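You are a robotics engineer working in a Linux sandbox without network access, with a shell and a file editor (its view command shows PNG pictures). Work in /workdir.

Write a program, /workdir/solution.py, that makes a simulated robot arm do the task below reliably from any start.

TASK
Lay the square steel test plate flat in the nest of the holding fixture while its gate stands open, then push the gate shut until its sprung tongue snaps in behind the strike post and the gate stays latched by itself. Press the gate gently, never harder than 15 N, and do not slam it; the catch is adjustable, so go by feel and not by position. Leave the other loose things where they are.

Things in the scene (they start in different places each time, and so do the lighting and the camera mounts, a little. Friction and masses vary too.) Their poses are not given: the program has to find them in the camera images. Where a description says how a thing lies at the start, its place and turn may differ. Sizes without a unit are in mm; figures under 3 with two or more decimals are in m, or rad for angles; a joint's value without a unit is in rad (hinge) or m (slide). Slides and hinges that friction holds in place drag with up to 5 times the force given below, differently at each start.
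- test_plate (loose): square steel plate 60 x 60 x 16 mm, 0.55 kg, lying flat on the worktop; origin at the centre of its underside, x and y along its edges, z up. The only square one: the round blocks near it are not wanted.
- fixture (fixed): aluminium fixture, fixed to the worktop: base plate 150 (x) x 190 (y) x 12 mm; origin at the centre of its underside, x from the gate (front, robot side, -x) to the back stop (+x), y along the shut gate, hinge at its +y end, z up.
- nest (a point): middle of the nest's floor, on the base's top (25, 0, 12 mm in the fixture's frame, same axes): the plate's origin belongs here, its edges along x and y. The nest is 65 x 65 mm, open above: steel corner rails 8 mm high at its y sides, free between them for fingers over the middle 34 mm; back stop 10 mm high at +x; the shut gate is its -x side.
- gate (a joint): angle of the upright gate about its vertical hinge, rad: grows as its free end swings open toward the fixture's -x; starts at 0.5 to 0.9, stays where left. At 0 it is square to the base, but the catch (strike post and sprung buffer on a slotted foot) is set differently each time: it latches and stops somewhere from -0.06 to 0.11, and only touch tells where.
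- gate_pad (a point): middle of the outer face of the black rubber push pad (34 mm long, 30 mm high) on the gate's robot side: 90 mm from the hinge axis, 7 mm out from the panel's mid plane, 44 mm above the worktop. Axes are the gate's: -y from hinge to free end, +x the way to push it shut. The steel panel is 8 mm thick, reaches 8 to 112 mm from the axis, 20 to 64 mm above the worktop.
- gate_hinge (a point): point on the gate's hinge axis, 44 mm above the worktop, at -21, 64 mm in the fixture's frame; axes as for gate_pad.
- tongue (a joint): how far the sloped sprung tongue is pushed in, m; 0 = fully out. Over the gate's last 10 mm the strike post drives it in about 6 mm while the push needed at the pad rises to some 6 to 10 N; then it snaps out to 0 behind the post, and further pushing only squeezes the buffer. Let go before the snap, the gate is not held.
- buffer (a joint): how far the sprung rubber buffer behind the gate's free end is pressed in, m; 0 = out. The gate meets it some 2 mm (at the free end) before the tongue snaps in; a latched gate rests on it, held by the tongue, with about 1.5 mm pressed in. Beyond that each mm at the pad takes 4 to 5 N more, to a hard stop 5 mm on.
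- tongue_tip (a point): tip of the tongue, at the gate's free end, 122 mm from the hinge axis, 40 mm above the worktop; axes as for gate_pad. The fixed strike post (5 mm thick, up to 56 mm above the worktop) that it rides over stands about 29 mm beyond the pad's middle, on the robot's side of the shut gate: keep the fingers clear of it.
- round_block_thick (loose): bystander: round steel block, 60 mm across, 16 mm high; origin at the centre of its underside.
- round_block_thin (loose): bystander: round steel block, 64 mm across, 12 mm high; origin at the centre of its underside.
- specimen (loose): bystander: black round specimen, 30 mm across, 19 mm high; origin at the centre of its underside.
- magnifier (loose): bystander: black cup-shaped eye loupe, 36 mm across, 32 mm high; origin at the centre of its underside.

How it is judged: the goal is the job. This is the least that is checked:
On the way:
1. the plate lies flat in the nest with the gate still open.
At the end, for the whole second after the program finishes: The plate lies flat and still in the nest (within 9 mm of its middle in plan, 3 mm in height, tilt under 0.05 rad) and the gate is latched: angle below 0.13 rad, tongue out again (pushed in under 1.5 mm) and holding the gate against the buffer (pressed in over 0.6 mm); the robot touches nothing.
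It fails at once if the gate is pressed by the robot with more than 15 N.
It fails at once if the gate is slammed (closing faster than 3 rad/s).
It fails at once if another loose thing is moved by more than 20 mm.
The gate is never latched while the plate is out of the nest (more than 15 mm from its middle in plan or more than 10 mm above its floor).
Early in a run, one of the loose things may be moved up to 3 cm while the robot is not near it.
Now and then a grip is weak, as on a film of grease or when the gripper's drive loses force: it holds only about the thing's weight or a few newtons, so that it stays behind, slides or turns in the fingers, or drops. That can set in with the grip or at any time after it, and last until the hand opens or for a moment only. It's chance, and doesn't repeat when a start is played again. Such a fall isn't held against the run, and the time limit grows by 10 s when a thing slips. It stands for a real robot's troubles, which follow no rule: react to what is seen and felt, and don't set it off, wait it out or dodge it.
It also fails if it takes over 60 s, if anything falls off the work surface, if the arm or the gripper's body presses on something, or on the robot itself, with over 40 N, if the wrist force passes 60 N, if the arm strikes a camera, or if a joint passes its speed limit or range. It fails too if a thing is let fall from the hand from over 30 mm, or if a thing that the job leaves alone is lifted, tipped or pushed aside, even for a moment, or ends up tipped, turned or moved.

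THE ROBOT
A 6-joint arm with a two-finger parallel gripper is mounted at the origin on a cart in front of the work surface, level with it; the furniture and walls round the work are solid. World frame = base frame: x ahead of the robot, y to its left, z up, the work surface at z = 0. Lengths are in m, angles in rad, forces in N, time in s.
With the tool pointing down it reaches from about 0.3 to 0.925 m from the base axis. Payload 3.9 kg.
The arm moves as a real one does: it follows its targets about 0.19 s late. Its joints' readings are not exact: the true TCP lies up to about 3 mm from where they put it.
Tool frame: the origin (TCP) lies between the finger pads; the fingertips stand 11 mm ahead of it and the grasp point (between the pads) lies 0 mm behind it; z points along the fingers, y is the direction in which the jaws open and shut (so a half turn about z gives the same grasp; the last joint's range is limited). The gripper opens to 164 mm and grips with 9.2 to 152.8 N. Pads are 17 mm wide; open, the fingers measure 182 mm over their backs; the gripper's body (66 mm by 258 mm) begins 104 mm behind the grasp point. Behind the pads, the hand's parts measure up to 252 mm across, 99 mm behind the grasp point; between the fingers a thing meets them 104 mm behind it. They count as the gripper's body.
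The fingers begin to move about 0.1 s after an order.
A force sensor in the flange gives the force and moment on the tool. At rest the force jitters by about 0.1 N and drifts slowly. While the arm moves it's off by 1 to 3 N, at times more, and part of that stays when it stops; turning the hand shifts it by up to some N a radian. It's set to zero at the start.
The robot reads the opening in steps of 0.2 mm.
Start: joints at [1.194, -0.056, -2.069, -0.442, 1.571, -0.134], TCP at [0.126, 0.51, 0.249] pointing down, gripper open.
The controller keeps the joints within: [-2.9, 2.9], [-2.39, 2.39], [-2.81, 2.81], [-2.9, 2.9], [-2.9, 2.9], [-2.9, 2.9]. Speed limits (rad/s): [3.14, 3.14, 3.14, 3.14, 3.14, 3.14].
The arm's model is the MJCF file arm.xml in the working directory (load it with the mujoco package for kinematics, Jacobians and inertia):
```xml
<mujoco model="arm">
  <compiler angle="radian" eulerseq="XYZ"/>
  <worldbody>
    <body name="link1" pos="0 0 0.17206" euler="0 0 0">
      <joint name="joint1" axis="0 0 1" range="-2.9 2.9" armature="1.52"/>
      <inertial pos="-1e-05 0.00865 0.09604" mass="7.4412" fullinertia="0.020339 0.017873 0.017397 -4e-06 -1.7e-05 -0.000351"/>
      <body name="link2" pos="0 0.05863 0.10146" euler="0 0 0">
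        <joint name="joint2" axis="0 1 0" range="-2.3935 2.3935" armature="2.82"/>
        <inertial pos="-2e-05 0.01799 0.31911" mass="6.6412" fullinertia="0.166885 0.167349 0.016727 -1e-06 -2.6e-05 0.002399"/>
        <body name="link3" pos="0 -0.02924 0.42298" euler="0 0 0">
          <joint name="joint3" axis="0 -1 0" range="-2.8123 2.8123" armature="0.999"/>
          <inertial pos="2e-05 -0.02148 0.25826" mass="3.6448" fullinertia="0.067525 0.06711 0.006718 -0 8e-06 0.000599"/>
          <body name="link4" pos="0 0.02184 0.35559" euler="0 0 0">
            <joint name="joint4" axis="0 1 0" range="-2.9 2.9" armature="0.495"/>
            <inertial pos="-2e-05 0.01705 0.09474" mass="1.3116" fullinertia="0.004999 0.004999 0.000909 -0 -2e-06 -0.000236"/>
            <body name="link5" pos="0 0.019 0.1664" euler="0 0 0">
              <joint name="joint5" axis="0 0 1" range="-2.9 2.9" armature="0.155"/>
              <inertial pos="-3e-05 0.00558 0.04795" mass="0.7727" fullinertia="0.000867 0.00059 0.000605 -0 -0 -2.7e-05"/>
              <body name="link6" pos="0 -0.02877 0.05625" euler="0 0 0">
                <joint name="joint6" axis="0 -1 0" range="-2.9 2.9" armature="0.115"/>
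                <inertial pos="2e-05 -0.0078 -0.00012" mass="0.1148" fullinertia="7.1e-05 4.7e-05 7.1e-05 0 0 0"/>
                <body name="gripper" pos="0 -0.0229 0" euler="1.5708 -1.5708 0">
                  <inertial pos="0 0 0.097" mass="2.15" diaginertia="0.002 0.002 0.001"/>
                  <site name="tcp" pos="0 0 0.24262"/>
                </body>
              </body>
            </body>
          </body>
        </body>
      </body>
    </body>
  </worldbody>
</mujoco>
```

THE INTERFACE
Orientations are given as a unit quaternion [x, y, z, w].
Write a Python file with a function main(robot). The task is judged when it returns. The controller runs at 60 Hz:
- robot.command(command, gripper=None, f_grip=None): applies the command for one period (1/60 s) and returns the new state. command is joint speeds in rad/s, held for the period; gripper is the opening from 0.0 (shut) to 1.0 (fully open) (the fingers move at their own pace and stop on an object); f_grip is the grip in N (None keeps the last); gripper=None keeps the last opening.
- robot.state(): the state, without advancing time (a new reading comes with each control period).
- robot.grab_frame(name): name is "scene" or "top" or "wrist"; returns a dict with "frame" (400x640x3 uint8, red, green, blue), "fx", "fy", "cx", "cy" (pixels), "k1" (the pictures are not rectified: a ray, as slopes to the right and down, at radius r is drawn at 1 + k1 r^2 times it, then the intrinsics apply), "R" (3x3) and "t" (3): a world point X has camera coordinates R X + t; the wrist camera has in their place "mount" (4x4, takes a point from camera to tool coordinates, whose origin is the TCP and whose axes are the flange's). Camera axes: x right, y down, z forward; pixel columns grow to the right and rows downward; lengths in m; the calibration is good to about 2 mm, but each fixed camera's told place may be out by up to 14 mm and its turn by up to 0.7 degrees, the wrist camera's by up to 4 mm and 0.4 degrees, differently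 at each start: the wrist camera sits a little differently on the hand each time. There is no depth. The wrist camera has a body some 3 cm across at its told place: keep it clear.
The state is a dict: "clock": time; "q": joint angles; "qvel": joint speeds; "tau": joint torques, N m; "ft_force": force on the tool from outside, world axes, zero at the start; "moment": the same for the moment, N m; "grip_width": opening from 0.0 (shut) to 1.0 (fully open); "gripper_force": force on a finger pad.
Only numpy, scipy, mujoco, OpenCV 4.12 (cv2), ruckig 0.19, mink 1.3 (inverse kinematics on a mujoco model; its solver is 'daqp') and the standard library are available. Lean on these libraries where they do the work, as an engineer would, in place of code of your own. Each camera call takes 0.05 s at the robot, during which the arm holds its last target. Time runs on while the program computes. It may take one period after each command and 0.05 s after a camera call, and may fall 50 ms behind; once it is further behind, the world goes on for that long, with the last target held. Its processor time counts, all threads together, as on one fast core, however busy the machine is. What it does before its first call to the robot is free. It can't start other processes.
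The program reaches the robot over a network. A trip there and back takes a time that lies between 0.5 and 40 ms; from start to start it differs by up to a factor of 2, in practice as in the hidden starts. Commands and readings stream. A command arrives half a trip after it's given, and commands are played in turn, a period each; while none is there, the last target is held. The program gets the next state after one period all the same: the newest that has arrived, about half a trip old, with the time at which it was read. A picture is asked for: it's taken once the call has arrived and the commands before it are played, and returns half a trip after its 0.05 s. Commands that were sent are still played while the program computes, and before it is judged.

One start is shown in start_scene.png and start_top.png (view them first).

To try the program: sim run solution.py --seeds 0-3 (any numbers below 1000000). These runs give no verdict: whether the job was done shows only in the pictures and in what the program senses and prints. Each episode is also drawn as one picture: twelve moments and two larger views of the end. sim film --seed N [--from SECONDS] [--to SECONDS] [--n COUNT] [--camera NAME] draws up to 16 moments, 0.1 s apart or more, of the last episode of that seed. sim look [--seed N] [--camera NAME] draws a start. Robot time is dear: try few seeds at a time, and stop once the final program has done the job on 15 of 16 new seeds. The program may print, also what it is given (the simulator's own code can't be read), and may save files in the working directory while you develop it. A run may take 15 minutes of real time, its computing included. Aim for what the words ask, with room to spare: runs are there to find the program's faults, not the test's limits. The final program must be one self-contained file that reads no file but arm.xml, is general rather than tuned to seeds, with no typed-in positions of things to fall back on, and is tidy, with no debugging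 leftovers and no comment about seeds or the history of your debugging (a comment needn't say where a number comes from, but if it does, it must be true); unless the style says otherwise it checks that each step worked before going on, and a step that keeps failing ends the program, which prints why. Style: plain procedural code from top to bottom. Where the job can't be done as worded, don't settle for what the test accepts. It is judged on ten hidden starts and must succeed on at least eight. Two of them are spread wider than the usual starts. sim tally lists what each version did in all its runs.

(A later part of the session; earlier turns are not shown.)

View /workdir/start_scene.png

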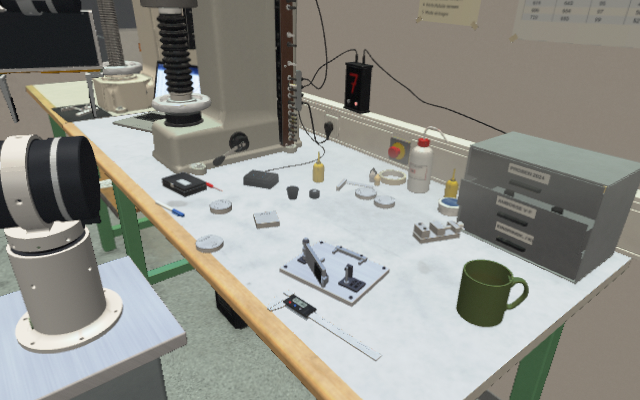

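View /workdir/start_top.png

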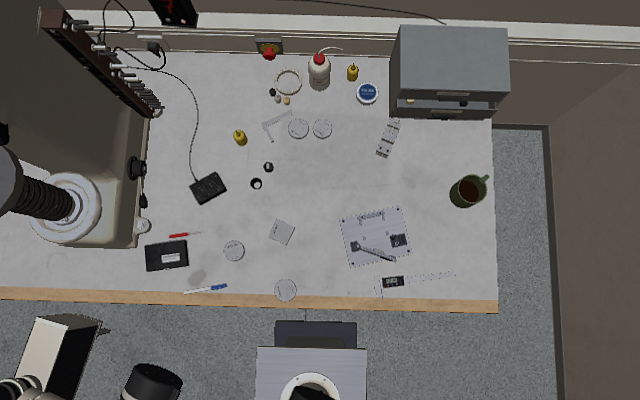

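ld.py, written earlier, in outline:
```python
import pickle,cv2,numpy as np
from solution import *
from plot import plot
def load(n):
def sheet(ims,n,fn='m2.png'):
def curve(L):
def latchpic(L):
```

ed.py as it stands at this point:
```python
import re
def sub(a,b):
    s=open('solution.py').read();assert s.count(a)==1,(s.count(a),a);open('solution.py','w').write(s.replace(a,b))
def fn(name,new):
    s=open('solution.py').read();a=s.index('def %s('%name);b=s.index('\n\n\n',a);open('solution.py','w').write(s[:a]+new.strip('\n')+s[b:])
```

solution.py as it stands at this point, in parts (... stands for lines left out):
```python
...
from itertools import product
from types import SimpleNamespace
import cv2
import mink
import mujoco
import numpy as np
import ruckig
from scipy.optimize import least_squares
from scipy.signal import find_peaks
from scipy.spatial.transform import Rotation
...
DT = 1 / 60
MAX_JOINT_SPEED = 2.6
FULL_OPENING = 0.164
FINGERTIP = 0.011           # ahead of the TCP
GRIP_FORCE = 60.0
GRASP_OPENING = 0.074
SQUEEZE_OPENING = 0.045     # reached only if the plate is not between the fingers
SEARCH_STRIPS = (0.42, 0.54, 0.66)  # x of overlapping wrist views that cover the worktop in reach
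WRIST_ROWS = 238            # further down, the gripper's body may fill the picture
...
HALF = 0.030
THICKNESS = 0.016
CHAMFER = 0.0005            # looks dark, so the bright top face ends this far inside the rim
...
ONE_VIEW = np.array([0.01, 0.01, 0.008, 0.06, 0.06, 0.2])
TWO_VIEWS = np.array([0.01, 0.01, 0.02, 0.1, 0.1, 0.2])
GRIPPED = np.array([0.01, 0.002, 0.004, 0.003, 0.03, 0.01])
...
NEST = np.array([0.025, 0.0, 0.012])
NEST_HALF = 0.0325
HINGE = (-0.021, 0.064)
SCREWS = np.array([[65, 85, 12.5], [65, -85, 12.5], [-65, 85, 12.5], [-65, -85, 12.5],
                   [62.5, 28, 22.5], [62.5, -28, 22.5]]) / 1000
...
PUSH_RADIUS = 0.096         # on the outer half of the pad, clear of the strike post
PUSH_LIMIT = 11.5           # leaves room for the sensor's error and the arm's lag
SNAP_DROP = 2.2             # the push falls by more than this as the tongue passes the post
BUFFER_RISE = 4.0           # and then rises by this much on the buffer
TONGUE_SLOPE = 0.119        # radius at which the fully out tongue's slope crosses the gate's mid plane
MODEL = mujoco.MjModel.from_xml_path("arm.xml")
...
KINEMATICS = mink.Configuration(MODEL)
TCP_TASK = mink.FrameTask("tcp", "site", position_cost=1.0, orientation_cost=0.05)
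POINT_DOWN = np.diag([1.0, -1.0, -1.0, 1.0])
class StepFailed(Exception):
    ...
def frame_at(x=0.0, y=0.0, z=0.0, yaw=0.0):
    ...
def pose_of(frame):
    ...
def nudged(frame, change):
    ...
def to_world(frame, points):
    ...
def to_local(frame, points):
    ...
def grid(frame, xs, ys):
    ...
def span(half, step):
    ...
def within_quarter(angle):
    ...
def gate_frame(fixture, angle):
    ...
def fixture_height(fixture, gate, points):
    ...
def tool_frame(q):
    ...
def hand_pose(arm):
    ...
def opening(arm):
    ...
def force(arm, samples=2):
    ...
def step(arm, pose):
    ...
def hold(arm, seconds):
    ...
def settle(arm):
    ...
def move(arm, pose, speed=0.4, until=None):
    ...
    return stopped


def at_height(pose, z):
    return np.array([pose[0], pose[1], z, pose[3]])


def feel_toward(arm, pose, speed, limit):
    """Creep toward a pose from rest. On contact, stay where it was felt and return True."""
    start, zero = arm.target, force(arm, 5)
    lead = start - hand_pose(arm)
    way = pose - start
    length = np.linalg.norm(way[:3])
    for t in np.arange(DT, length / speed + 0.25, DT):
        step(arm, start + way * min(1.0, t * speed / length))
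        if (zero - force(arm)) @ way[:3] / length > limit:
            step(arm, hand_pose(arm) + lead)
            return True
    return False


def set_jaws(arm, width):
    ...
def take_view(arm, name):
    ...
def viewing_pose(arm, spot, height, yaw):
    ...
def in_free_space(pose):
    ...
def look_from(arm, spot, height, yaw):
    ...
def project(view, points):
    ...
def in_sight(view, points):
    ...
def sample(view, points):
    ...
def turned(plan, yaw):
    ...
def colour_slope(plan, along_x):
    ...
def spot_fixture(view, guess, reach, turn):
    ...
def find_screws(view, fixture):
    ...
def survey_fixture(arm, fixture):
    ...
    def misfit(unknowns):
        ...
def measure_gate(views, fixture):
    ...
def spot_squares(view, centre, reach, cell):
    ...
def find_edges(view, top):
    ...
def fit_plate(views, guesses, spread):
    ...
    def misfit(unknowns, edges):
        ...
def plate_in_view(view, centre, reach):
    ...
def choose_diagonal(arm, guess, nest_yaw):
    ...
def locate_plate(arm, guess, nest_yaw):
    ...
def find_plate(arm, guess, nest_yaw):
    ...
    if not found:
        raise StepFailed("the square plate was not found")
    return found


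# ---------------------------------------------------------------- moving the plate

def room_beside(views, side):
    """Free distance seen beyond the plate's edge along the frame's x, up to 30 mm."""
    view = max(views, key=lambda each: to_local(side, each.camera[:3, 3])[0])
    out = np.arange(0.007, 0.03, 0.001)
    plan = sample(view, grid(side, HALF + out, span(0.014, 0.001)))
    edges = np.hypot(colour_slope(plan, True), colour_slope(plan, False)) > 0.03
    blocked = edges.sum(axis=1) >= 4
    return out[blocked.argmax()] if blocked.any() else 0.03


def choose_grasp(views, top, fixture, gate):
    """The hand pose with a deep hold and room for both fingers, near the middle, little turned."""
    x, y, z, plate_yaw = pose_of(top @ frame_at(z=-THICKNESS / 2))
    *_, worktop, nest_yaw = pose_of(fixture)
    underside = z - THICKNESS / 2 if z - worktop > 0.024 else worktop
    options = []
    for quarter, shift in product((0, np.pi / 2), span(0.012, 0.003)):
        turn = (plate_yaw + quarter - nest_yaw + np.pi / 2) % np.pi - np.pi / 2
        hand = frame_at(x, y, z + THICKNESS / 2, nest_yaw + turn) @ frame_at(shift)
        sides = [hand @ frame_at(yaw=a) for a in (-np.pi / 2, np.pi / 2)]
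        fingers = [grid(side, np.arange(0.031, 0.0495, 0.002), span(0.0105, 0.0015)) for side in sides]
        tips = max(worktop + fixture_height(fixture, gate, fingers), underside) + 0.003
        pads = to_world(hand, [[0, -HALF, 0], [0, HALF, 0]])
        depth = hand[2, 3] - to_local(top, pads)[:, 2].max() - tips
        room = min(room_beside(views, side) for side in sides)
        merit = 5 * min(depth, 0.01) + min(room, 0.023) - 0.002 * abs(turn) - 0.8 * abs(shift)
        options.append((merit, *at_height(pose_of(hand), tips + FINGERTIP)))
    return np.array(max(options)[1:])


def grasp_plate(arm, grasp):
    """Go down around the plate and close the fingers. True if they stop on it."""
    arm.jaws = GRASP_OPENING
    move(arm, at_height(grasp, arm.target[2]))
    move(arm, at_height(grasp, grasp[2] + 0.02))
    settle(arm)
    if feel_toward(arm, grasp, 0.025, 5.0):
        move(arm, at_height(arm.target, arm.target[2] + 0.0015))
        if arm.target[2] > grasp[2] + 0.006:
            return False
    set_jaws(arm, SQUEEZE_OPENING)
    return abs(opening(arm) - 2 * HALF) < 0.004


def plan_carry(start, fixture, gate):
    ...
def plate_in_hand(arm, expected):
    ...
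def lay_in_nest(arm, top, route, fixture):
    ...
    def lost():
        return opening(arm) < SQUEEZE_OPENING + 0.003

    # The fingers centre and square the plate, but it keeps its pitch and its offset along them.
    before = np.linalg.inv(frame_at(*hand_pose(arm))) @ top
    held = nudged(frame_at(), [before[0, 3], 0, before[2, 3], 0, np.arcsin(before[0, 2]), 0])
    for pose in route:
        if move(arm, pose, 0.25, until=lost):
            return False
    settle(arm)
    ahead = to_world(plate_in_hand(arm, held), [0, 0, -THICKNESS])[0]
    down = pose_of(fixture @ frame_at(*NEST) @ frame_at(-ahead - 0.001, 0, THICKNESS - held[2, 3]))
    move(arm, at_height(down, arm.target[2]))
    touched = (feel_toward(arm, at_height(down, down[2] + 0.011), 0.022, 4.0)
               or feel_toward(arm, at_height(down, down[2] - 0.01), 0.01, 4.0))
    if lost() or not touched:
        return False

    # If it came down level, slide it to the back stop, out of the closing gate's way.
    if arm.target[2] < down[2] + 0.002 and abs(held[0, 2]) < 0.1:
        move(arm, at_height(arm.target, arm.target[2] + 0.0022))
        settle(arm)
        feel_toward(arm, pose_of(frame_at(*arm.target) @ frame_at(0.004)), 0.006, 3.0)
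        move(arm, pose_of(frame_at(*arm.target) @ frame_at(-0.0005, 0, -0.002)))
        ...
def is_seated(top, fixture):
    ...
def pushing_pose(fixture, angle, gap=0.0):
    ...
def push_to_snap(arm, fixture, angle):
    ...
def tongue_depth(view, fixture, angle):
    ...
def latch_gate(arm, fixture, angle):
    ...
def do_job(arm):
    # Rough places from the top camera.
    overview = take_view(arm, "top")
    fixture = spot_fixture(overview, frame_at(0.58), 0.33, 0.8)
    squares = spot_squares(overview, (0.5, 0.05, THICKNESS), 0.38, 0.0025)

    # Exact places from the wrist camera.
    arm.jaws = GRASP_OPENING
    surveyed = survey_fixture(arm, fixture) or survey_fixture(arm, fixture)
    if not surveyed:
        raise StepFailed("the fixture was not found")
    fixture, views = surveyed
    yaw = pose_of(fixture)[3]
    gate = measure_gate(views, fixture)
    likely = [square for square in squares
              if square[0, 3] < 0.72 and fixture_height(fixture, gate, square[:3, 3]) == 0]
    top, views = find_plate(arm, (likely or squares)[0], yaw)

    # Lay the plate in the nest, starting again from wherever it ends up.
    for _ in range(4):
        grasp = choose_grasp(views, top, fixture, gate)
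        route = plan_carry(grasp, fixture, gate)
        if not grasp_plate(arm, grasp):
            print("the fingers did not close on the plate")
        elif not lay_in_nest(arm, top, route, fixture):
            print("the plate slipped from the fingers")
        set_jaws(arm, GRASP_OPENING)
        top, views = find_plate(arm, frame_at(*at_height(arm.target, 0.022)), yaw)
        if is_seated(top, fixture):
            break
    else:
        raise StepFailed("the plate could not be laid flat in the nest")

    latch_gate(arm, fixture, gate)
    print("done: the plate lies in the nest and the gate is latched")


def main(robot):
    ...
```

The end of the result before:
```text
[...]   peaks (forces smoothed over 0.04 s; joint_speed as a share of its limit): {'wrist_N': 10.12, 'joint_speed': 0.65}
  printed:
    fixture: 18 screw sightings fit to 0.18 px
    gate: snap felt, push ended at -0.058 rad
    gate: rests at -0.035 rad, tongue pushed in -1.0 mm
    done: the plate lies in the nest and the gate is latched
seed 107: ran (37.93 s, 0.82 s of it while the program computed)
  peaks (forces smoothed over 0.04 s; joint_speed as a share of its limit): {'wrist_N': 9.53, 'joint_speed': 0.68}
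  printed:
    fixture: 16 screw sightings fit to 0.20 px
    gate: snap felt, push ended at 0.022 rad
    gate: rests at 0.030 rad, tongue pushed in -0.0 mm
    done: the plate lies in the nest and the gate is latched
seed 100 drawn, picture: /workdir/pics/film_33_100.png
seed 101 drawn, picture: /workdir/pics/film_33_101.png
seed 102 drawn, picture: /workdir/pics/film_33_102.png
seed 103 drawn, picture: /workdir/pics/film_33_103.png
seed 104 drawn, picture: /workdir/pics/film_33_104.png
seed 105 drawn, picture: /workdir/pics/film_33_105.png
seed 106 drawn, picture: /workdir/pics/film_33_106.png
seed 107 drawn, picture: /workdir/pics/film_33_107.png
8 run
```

```bash
cd /workdir; cat solution.py wrap_tail.py > dbg.py; sim run dbg.py --seeds 105 | tee o.txt; python - <<'E'
from ld import *
import re
L=load(re.search(r'd/r_\d+.pkl',open('o.txt').read())[0]);t=L['t'];k=t>8
plot([('F',t[k],L['F'][k]),('w',t[k],np.c_[L['w'][k],L['g'][k]]),('z',t[k],L['X'][k,2].clip(0,.11)*1000)])
sheet(annotated(L),3)
print([c for c in L['calls'] if c[0]=='feel_toward'],[round(c[3],3) for c in L['calls'] if c[0]=='room_beside'])
E
```

View /workdir/m.png

View /workdir/m2.png

View /workdir/pics/film_33_105.png

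```text
seed 105: ran (50.43 s, 1.69 s of it while the program computed)
  peaks (forces smoothed over 0.04 s; joint_speed as a share of its limit): {'wrist_N': 12.77, 'joint_speed': 0.67}
  printed:
    fixture: 17 screw sightings fit to 0.20 px
      6.5 measure_gate 0.7400 
      8.3 locate_plate None 
      13.3 locate_plate ([0.4695 0.0992 0.0157 0.5964] tilt 0.014, (v, v)) 
      13.3 choose_grasp [0.4694 0.0992 0.014  0.5964] 
    the plate slipped from the fingers
      21.6 locate_plate ([0.4691 0.0995 0.0156 0.5969] tilt 0.023, (v, v)) 
      21.6 is_seated False [-0.0774  0.2194  0.0156  0.593 ] tilt 0.023
      21.6 choose_grasp [0.469  0.0994 0.014  0.5969] 
      28.0 plate_in_hand [ 0.0008 -0.0007  0.0027  0.0032] tilt 0.021 
      36.8 locate_plate ([ 0.5749 -0.1201  0.0273 -0.    ] tilt 0.009, (v, v)) 
      36.8 is_seated True [ 0.0275 -0.0005  0.0273 -0.0039] tilt 0.009
      38.2 measure_gate 0.7400 
    gate: snap felt, push ended at 0.035 rad
      48.9 measure_gate 0.0450 
    gate: rests at 0.045 rad, tongue pushed in -0.3 mm
    done: the plate lies in the nest and the gate is latched
    d/r_764542.pkl
seed 105 drawn, picture: /workdir/pics/film_34_105.png
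1 run
[('feel_toward', 15.5917, 16.625, False), ('feel_toward', 23.9417, 24.9917, False), ('feel_toward', 28.2083, 29.5417, False), ('feel_toward', 29.5417, 30.9917, True), ('feel_toward', 31.5083, 32.4083, False), ('feel_toward', 40.05, 40.85, False)] [0.03, 0.03, 0.03, 0.03, 0.03, 0.03, 0.03, 0.03, 0.03, 0.03, 0.03, 0.03, 0.03, 0.03, 0.03, 0.03, 0.03, 0.03, 0.03, 0.03, 0.03, 0.03, 0.03, 0.03, 0.03, 0.03, 0.03, 0.03, 0.03, 0.03, 0.03, 0.03, 0.03, 0.03, 0.03, 0.03, 0.03, 0.03, 0.03, 0.03, 0.03, 0.03, 0.03, 0.03, 0.03, 0.03, 0.03, 0.03, 0.03, 0.03, 0.03, 0.03, 0.03, 0.03, 0.03, 0.03, 0.03, 0.03, 0.03, 0.03, 0.03, 0.03, 0.03, 0.03, 0.03, 0.03, 0.03, 0.03, 0.03, 0.03, 0.03, 0.03]
```

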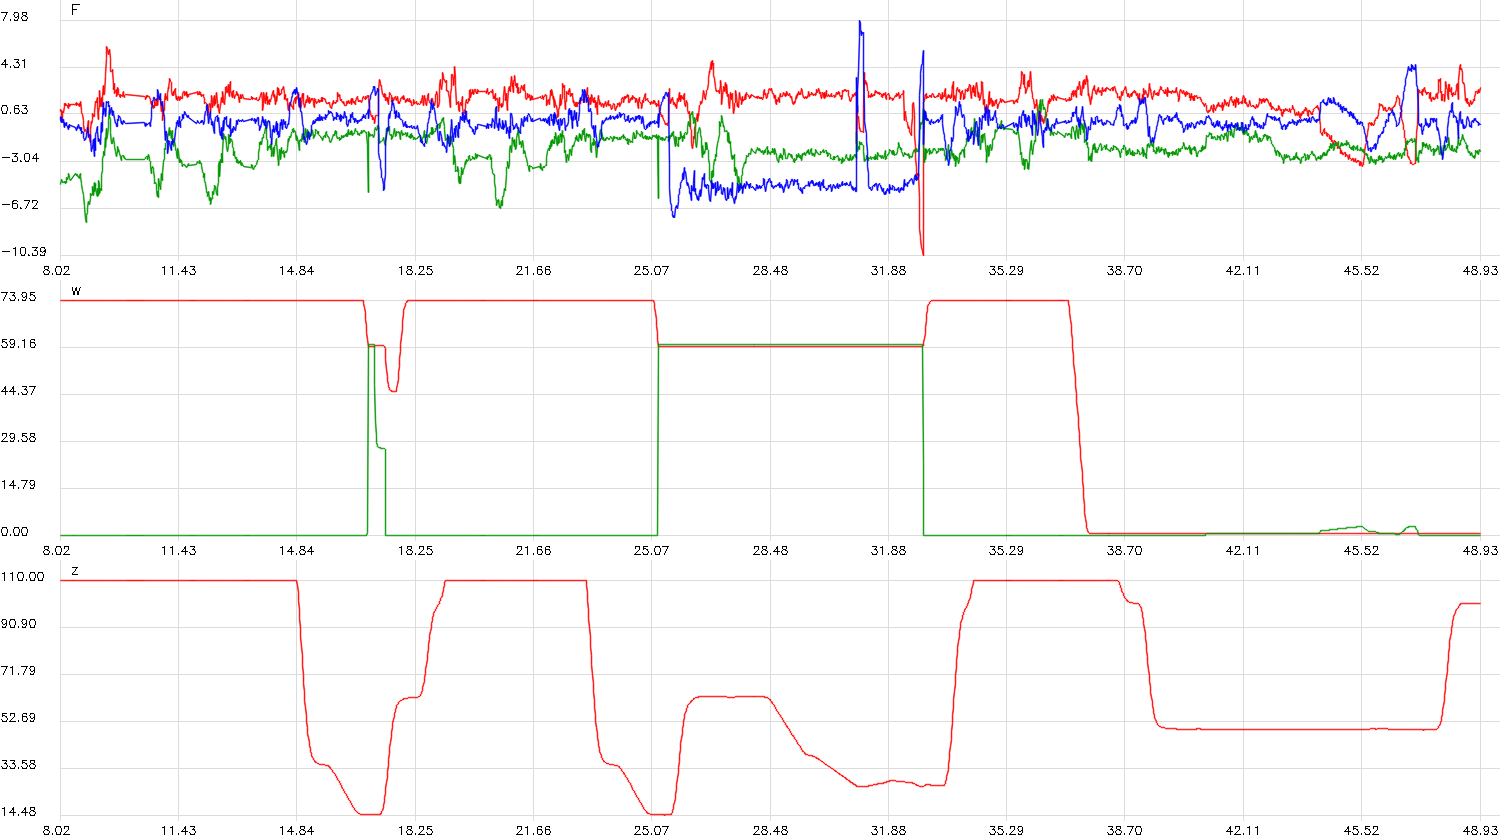

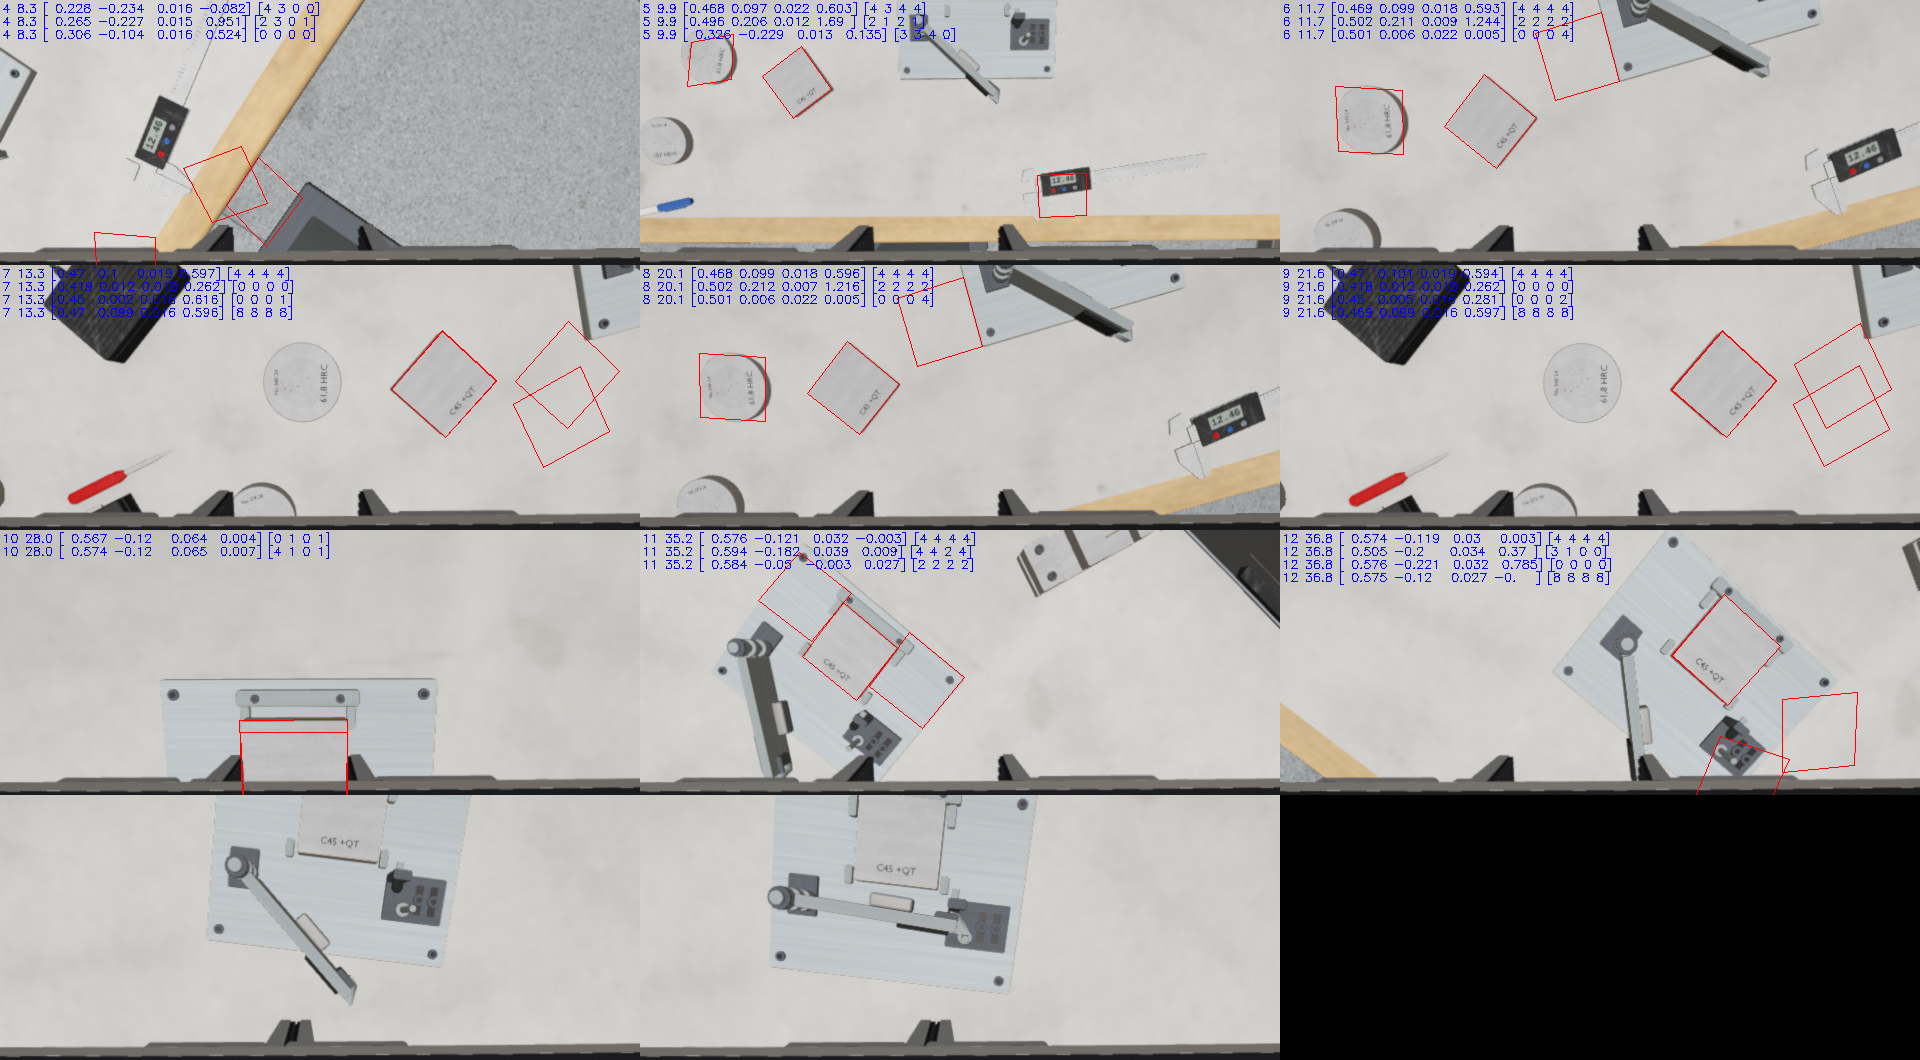

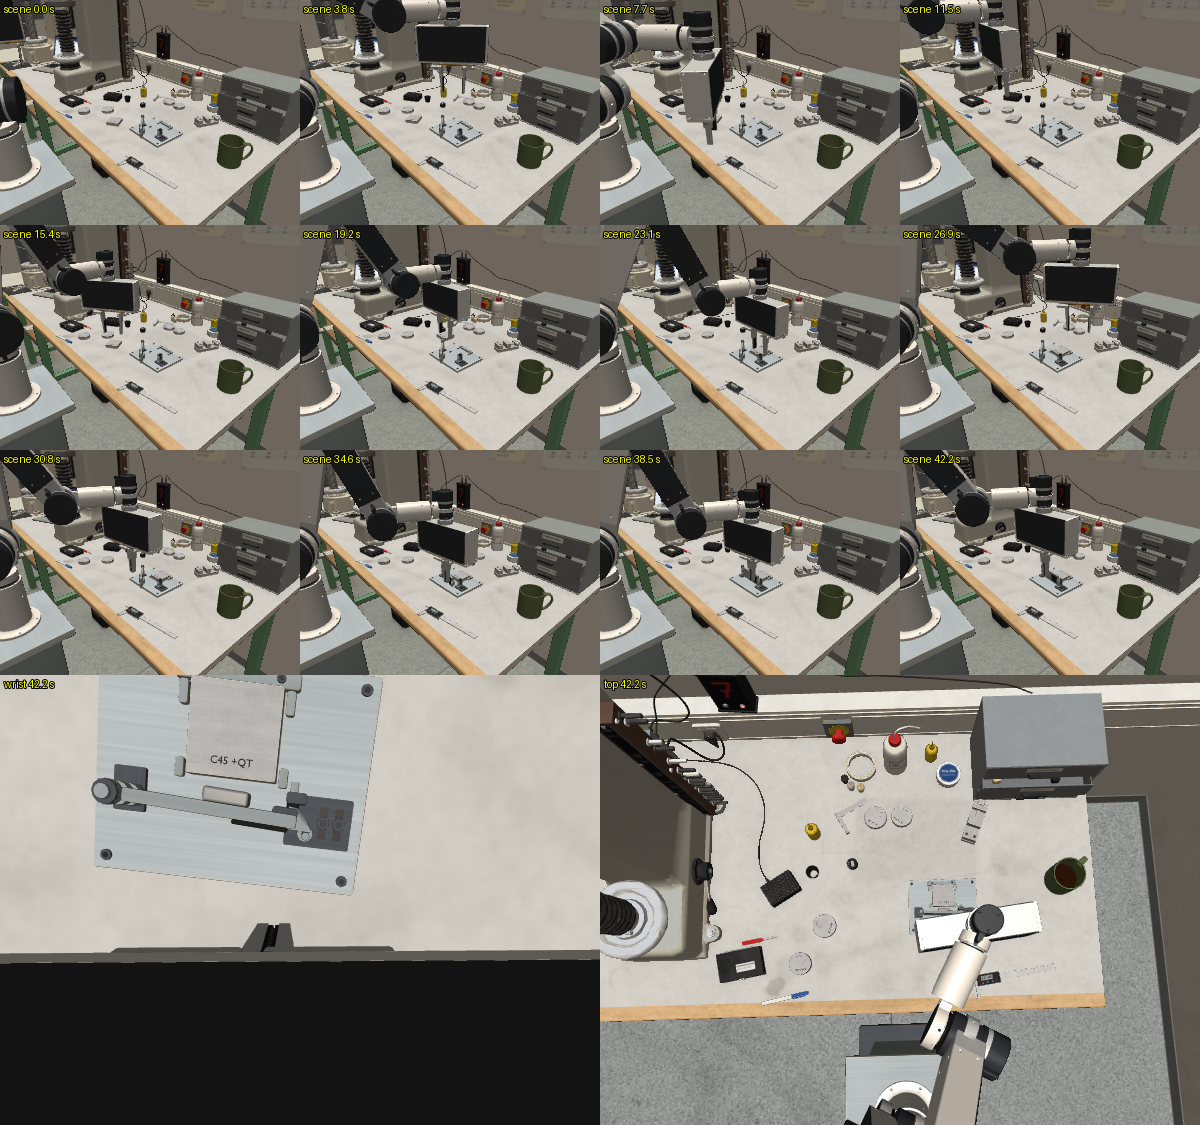

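```bash
cd /workdir; python - <<'E'
from ed import *
sub('if square[0, 3] < 0.72 and','if 0.33 < square[0, 3] < 0.72 and')
sub('frame_at(-0.0005, 0, -0.002)','frame_at(-0.001, 0, -0.0018)')
E
sim run solution.py --seeds 200-215 | grep -v "screw sightings"
```

```text
seed 200: ran (38.58 s, 0.89 s of it while the program computed)
  peaks (forces smoothed over 0.04 s; joint_speed as a share of its limit): {'wrist_N': 8.54, 'joint_speed': 0.62}
  printed:
    gate: snap felt, push ended at 0.012 rad
    gate: rests at 0.020 rad, tongue pushed in -0.0 mm
    done: the plate lies in the nest and the gate is latched
seed 201: ran (39.18 s, 0.86 s of it while the program computed)
  peaks (forces smoothed over 0.04 s; joint_speed as a share of its limit): {'wrist_N': 8.74, 'joint_speed': 0.59}
  printed:
    gate: snap felt, push ended at -0.011 rad
    gate: rests at -0.005 rad, tongue pushed in -0.0 mm
    done: the plate lies in the nest and the gate is latched
seed 202: ran (38.31 s, 0.78 s of it while the program computed)
  peaks (forces smoothed over 0.04 s; joint_speed as a share of its limit): {'wrist_N': 8.91, 'joint_speed': 0.67}
  printed:
    gate: snap felt, push ended at 0.048 rad
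    gate: rests at 0.055 rad, tongue pushed in -0.0 mm
    done: the plate lies in the nest and the gate is latched
seed 203: ran (41.39 s, 1.39 s of it while the program computed)
  peaks (forces smoothed over 0.04 s; joint_speed as a share of its limit): {'wrist_N': 10.06, 'joint_speed': 0.67}
  printed:
    gate: snap felt, push ended at 0.046 rad
    gate: rests at 0.065 rad, tongue pushed in -1.0 mm
    done: the plate lies in the nest and the gate is latched
seed 204: ran (37.48 s, 0.82 s of it while the program computed)
  peaks (forces smoothed over 0.04 s; joint_speed as a share of its limit): {'wrist_N': 8.14, 'joint_speed': 0.64}
  printed:
    gate: snap felt, push ended at 0.098 rad
    gate: rests at 0.110 rad, tongue pushed in -0.5 mm
    done: the plate lies in the nest and the gate is latched
seed 205: ran (37.69 s, 0.83 s of it while the program computed)
  peaks (forces smoothed over 0.04 s; joint_speed as a share of its limit): {'wrist_N': 8.34, 'joint_speed': 0.58}
  printed:
    gate: snap felt, push ended at 0.033 rad
    gate: rests at 0.040 rad, tongue pushed in -0.3 mm
    done: the plate lies in the nest and the gate is latched
seed 206: ran (39.64 s, 0.82 s of it while the program computed)
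  peaks (forces smoothed over 0.04 s; joint_speed as a share of its limit): {'wrist_N': 8.78, 'joint_speed': 0.63}
  printed:
    gate: snap felt, push ended at -0.043 rad
    gate: rests at -0.030 rad, tongue pushed in -0.0 mm
    done: the plate lies in the nest and the gate is latched
seed 207: ran (39.88 s, 0.82 s of it while the program computed)
  peaks (forces smoothed over 0.04 s; joint_speed as a share of its limit): {'wrist_N': 8.11, 'joint_speed': 0.6}
  printed:
    gate: snap felt, push ended at -0.034 rad
    gate: rests at -0.025 rad, tongue pushed in -0.0 mm
    done: the plate lies in the nest and the gate is latched
seed 208: ran (38.57 s, 0.8 s of it while the program computed)
  peaks (forces smoothed over 0.04 s; joint_speed as a share of its limit): {'wrist_N': 9.01, 'joint_speed': 0.59}
  printed:
    gate: snap felt, push ended at -0.049 rad
    gate: rests at -0.040 rad, tongue pushed in -0.3 mm
    done: the plate lies in the nest and the gate is latched
seed 209: ran (37.33 s, 0.84 s of it while the program computed)
  peaks (forces smoothed over 0.04 s; joint_speed as a share of its limit): {'wrist_N': 9.54, 'joint_speed': 0.59}
  printed:
    gate: snap felt, push ended at 0.077 rad
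    gate: rests at 0.090 rad, tongue pushed in -0.8 mm
    done: the plate lies in the nest and the gate is latched
seed 210: ran (38.48 s, 0.88 s of it while the program computed)
  peaks (forces smoothed over 0.04 s; joint_speed as a share of its limit): {'wrist_N': 8.39, 'joint_speed': 0.61}
  printed:
    gate: snap felt, push ended at 0.093 rad
    gate: rests at 0.110 rad, tongue pushed in -0.5 mm
    done: the plate lies in the nest and the gate is latched
seed 211: ran (38.06 s, 0.8 s of it while the program computed)
  peaks (forces smoothed over 0.04 s; joint_speed as a share of its limit): {'wrist_N': 8.08, 'joint_speed': 0.64}
  printed:
    gate: snap felt, push ended at 0.043 rad
    gate: rests at 0.050 rad, tongue pushed in -0.3 mm
    done: the plate lies in the nest and the gate is latched
seed 212: ran (37.04 s, 0.88 s of it while the program computed)
  peaks (forces smoothed over 0.04 s; joint_speed as a share of its limit): {'wrist_N': 8.17, 'joint_speed': 0.59}
  printed:
    gate: snap felt, push ended at 0.069 rad
    gate: rests at 0.085 rad, tongue pushed in -0.5 mm
    done: the plate lies in the nest and the gate is latched
seed 213: ran (38.63 s, 0.77 s of it while the program computed)
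  peaks (forces smoothed over 0.04 s; joint_speed as a share of its limit): {'wrist_N': 9.04, 'joint_speed': 0.58}
  printed:
    gate: snap felt, push ended at 0.031 rad
    gate: rests at 0.050 rad, tongue pushed in -1.0 mm
    done: the plate lies in the nest and the gate is latched
seed 214: ran (38.45 s, 0.89 s of it while the program computed)
  peaks (forces smoothed over 0.04 s; joint_speed as a share of its limit): {'wrist_N': 8.59, 'joint_speed': 0.6}
  printed:
    gate: snap felt, push ended at 0.019 rad
    gate: rests at 0.030 rad, tongue pushed in -0.3 mm
    done: the plate lies in the nest and the gate is latched
seed 215: ran (38.73 s, 0.82 s of it while the program computed)
  peaks (forces smoothed over 0.04 s; joint_speed as a share of its limit): {'wrist_N': 8.76, 'joint_speed': 0.67}
  printed:
    gate: snap felt, push ended at 0.015 rad
    gate: rests at 0.020 rad, tongue pushed in 0.2 mm
    done: the plate lies in the nest and the gate is latched
seed 200 drawn, picture: /workdir/pics/film_50_200.png
seed 201 drawn, picture: /workdir/pics/film_50_201.png
seed 202 drawn, picture: /workdir/pics/film_50_202.png
seed 203 drawn, picture: /workdir/pics/film_50_203.png
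seed 204 drawn, picture: /workdir/pics/film_50_204.png
seed 205 drawn, picture: /workdir/pics/film_50_205.png
seed 206 drawn, picture: /workdir/pics/film_50_206.png
seed 207 drawn, picture: /workdir/pics/film_50_207.png
seed 208 drawn, picture: /workdir/pics/film_50_208.png
seed 209 drawn, picture: /workdir/pics/film_50_209.png
seed 210 drawn, picture: /workdir/pics/film_50_210.png
seed 211 drawn, picture: /workdir/pics/film_50_211.png
seed 212 drawn, picture: /workdir/pics/film_50_212.png
seed 213 drawn, picture: /workdir/pics/film_50_213.png
seed 214 drawn, picture: /workdir/pics/film_50_214.png
seed 215 drawn, picture: /workdir/pics/film_50_215.png
16 run
```

```bash
cd /workdir; python - <<'E'
from ld import *
I=[cv2.imread(f'pics/film_50_{s}.png')[...,::-1] for s in range(200,216)]
sheet([cv2.resize(i[675:905,70:400],None,fx=1.4,fy=1.4,interpolation=cv2.INTER_CUBIC) for i in I],4)
E
sim tally; grep -n -i "seed\|debug\|open(" solution.py
```

View /workdir/m2.png

```text
versions 1-4: 10 runs
version 5, dbg.py: 7 runs, on seeds 11-17; peak wrist force 9 N, highest fall 0 mm, largest shift of a thing to be left alone 0 mm
version 6, dbg_inj.py: 1 runs, on seeds 17; peak wrist force 28 N, highest fall 1 mm, largest shift of a thing to be left alone 0 mm
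version 7, dbg_inj.py: 1 runs, on seeds 18; peak wrist force 4 N, highest fall 0 mm, largest shift of a thing to be left alone 0 mm
version 8, dbg_inj.py: 1 runs, on seeds 19; peak wrist force 7 N, highest fall 0 mm, largest shift of a thing to be left alone 0 mm
version 9, dbg_inj.py: 1 runs, on seeds 17; peak wrist force 7 N, highest fall 0 mm, largest shift of a thing to be left alone 0 mm
version 10, dbg_inj.py: 1 runs, on seeds 18; peak wrist force 8 N, highest fall 0 mm, largest shift of a thing to be left alone 0 mm
version 11, dbg_inj.py: 1 runs, on seeds 19; peak wrist force 3 N, highest fall 0 mm, largest shift of a thing to be left alone 0 mm
version 12, dbg_inj.py: 1 runs, on seeds 20; peak wrist force 7 N, highest fall 2 mm, largest shift of a thing to be left alone 0 mm
version 13, dbg_inj.py: 1 runs, on seeds 19; peak wrist force 9 N, highest fall 0 mm, largest shift of a thing to be left alone 0 mm
version 14, solution.py: 8 runs, on seeds 100-107; peak wrist force 18 N, highest fall 0 mm, largest shift of a thing to be left alone 0 mm
version 15, dbg.py: 1 runs, on seeds 105; peak wrist force 13 N, highest fall 0 mm, largest shift of a thing to be left alone 0 mm
version 16, solution.py as it stands: 16 runs, on seeds 200-215; peak wrist force 10 N, highest fall 0 mm, largest shift of a thing to be left alone 0 mm
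```

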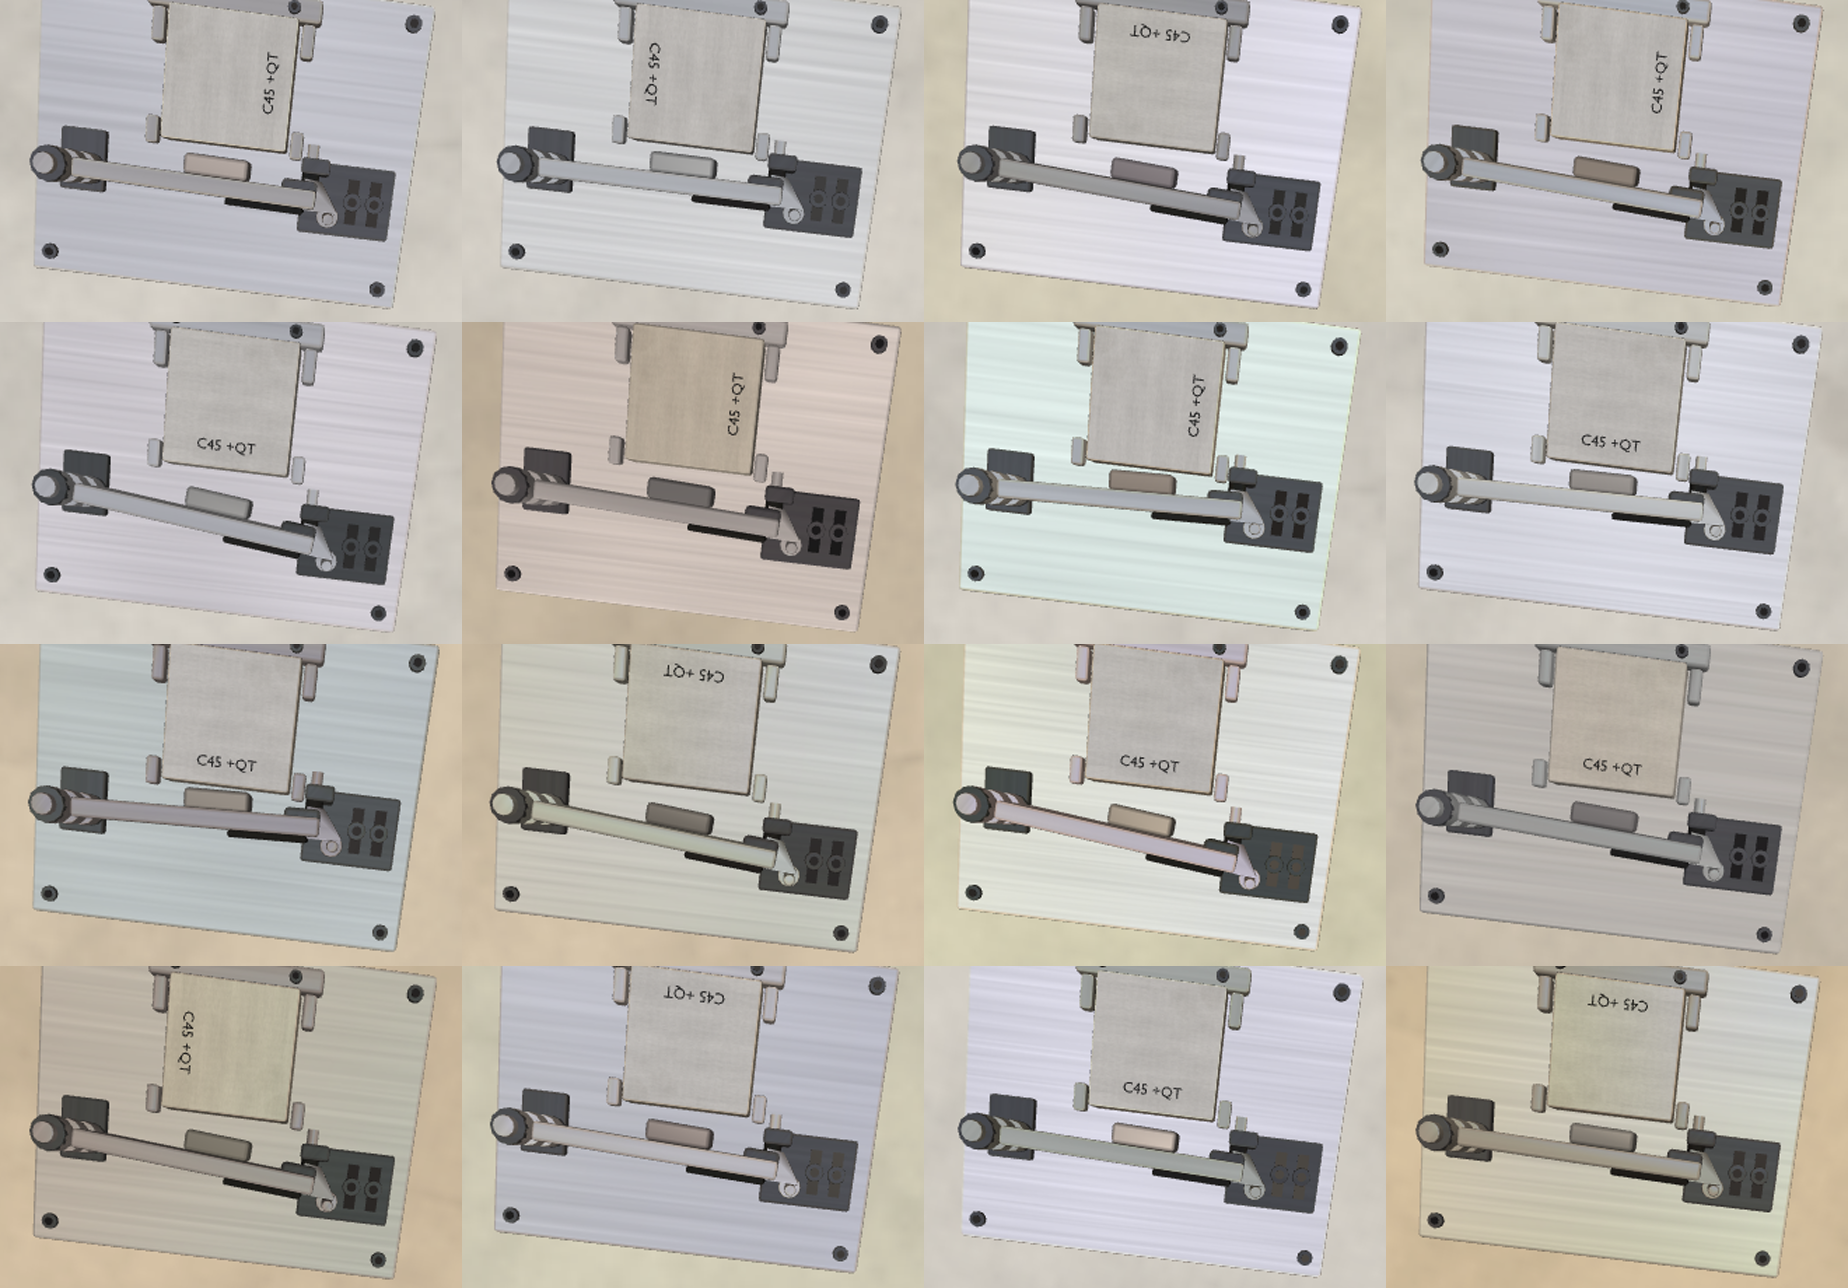

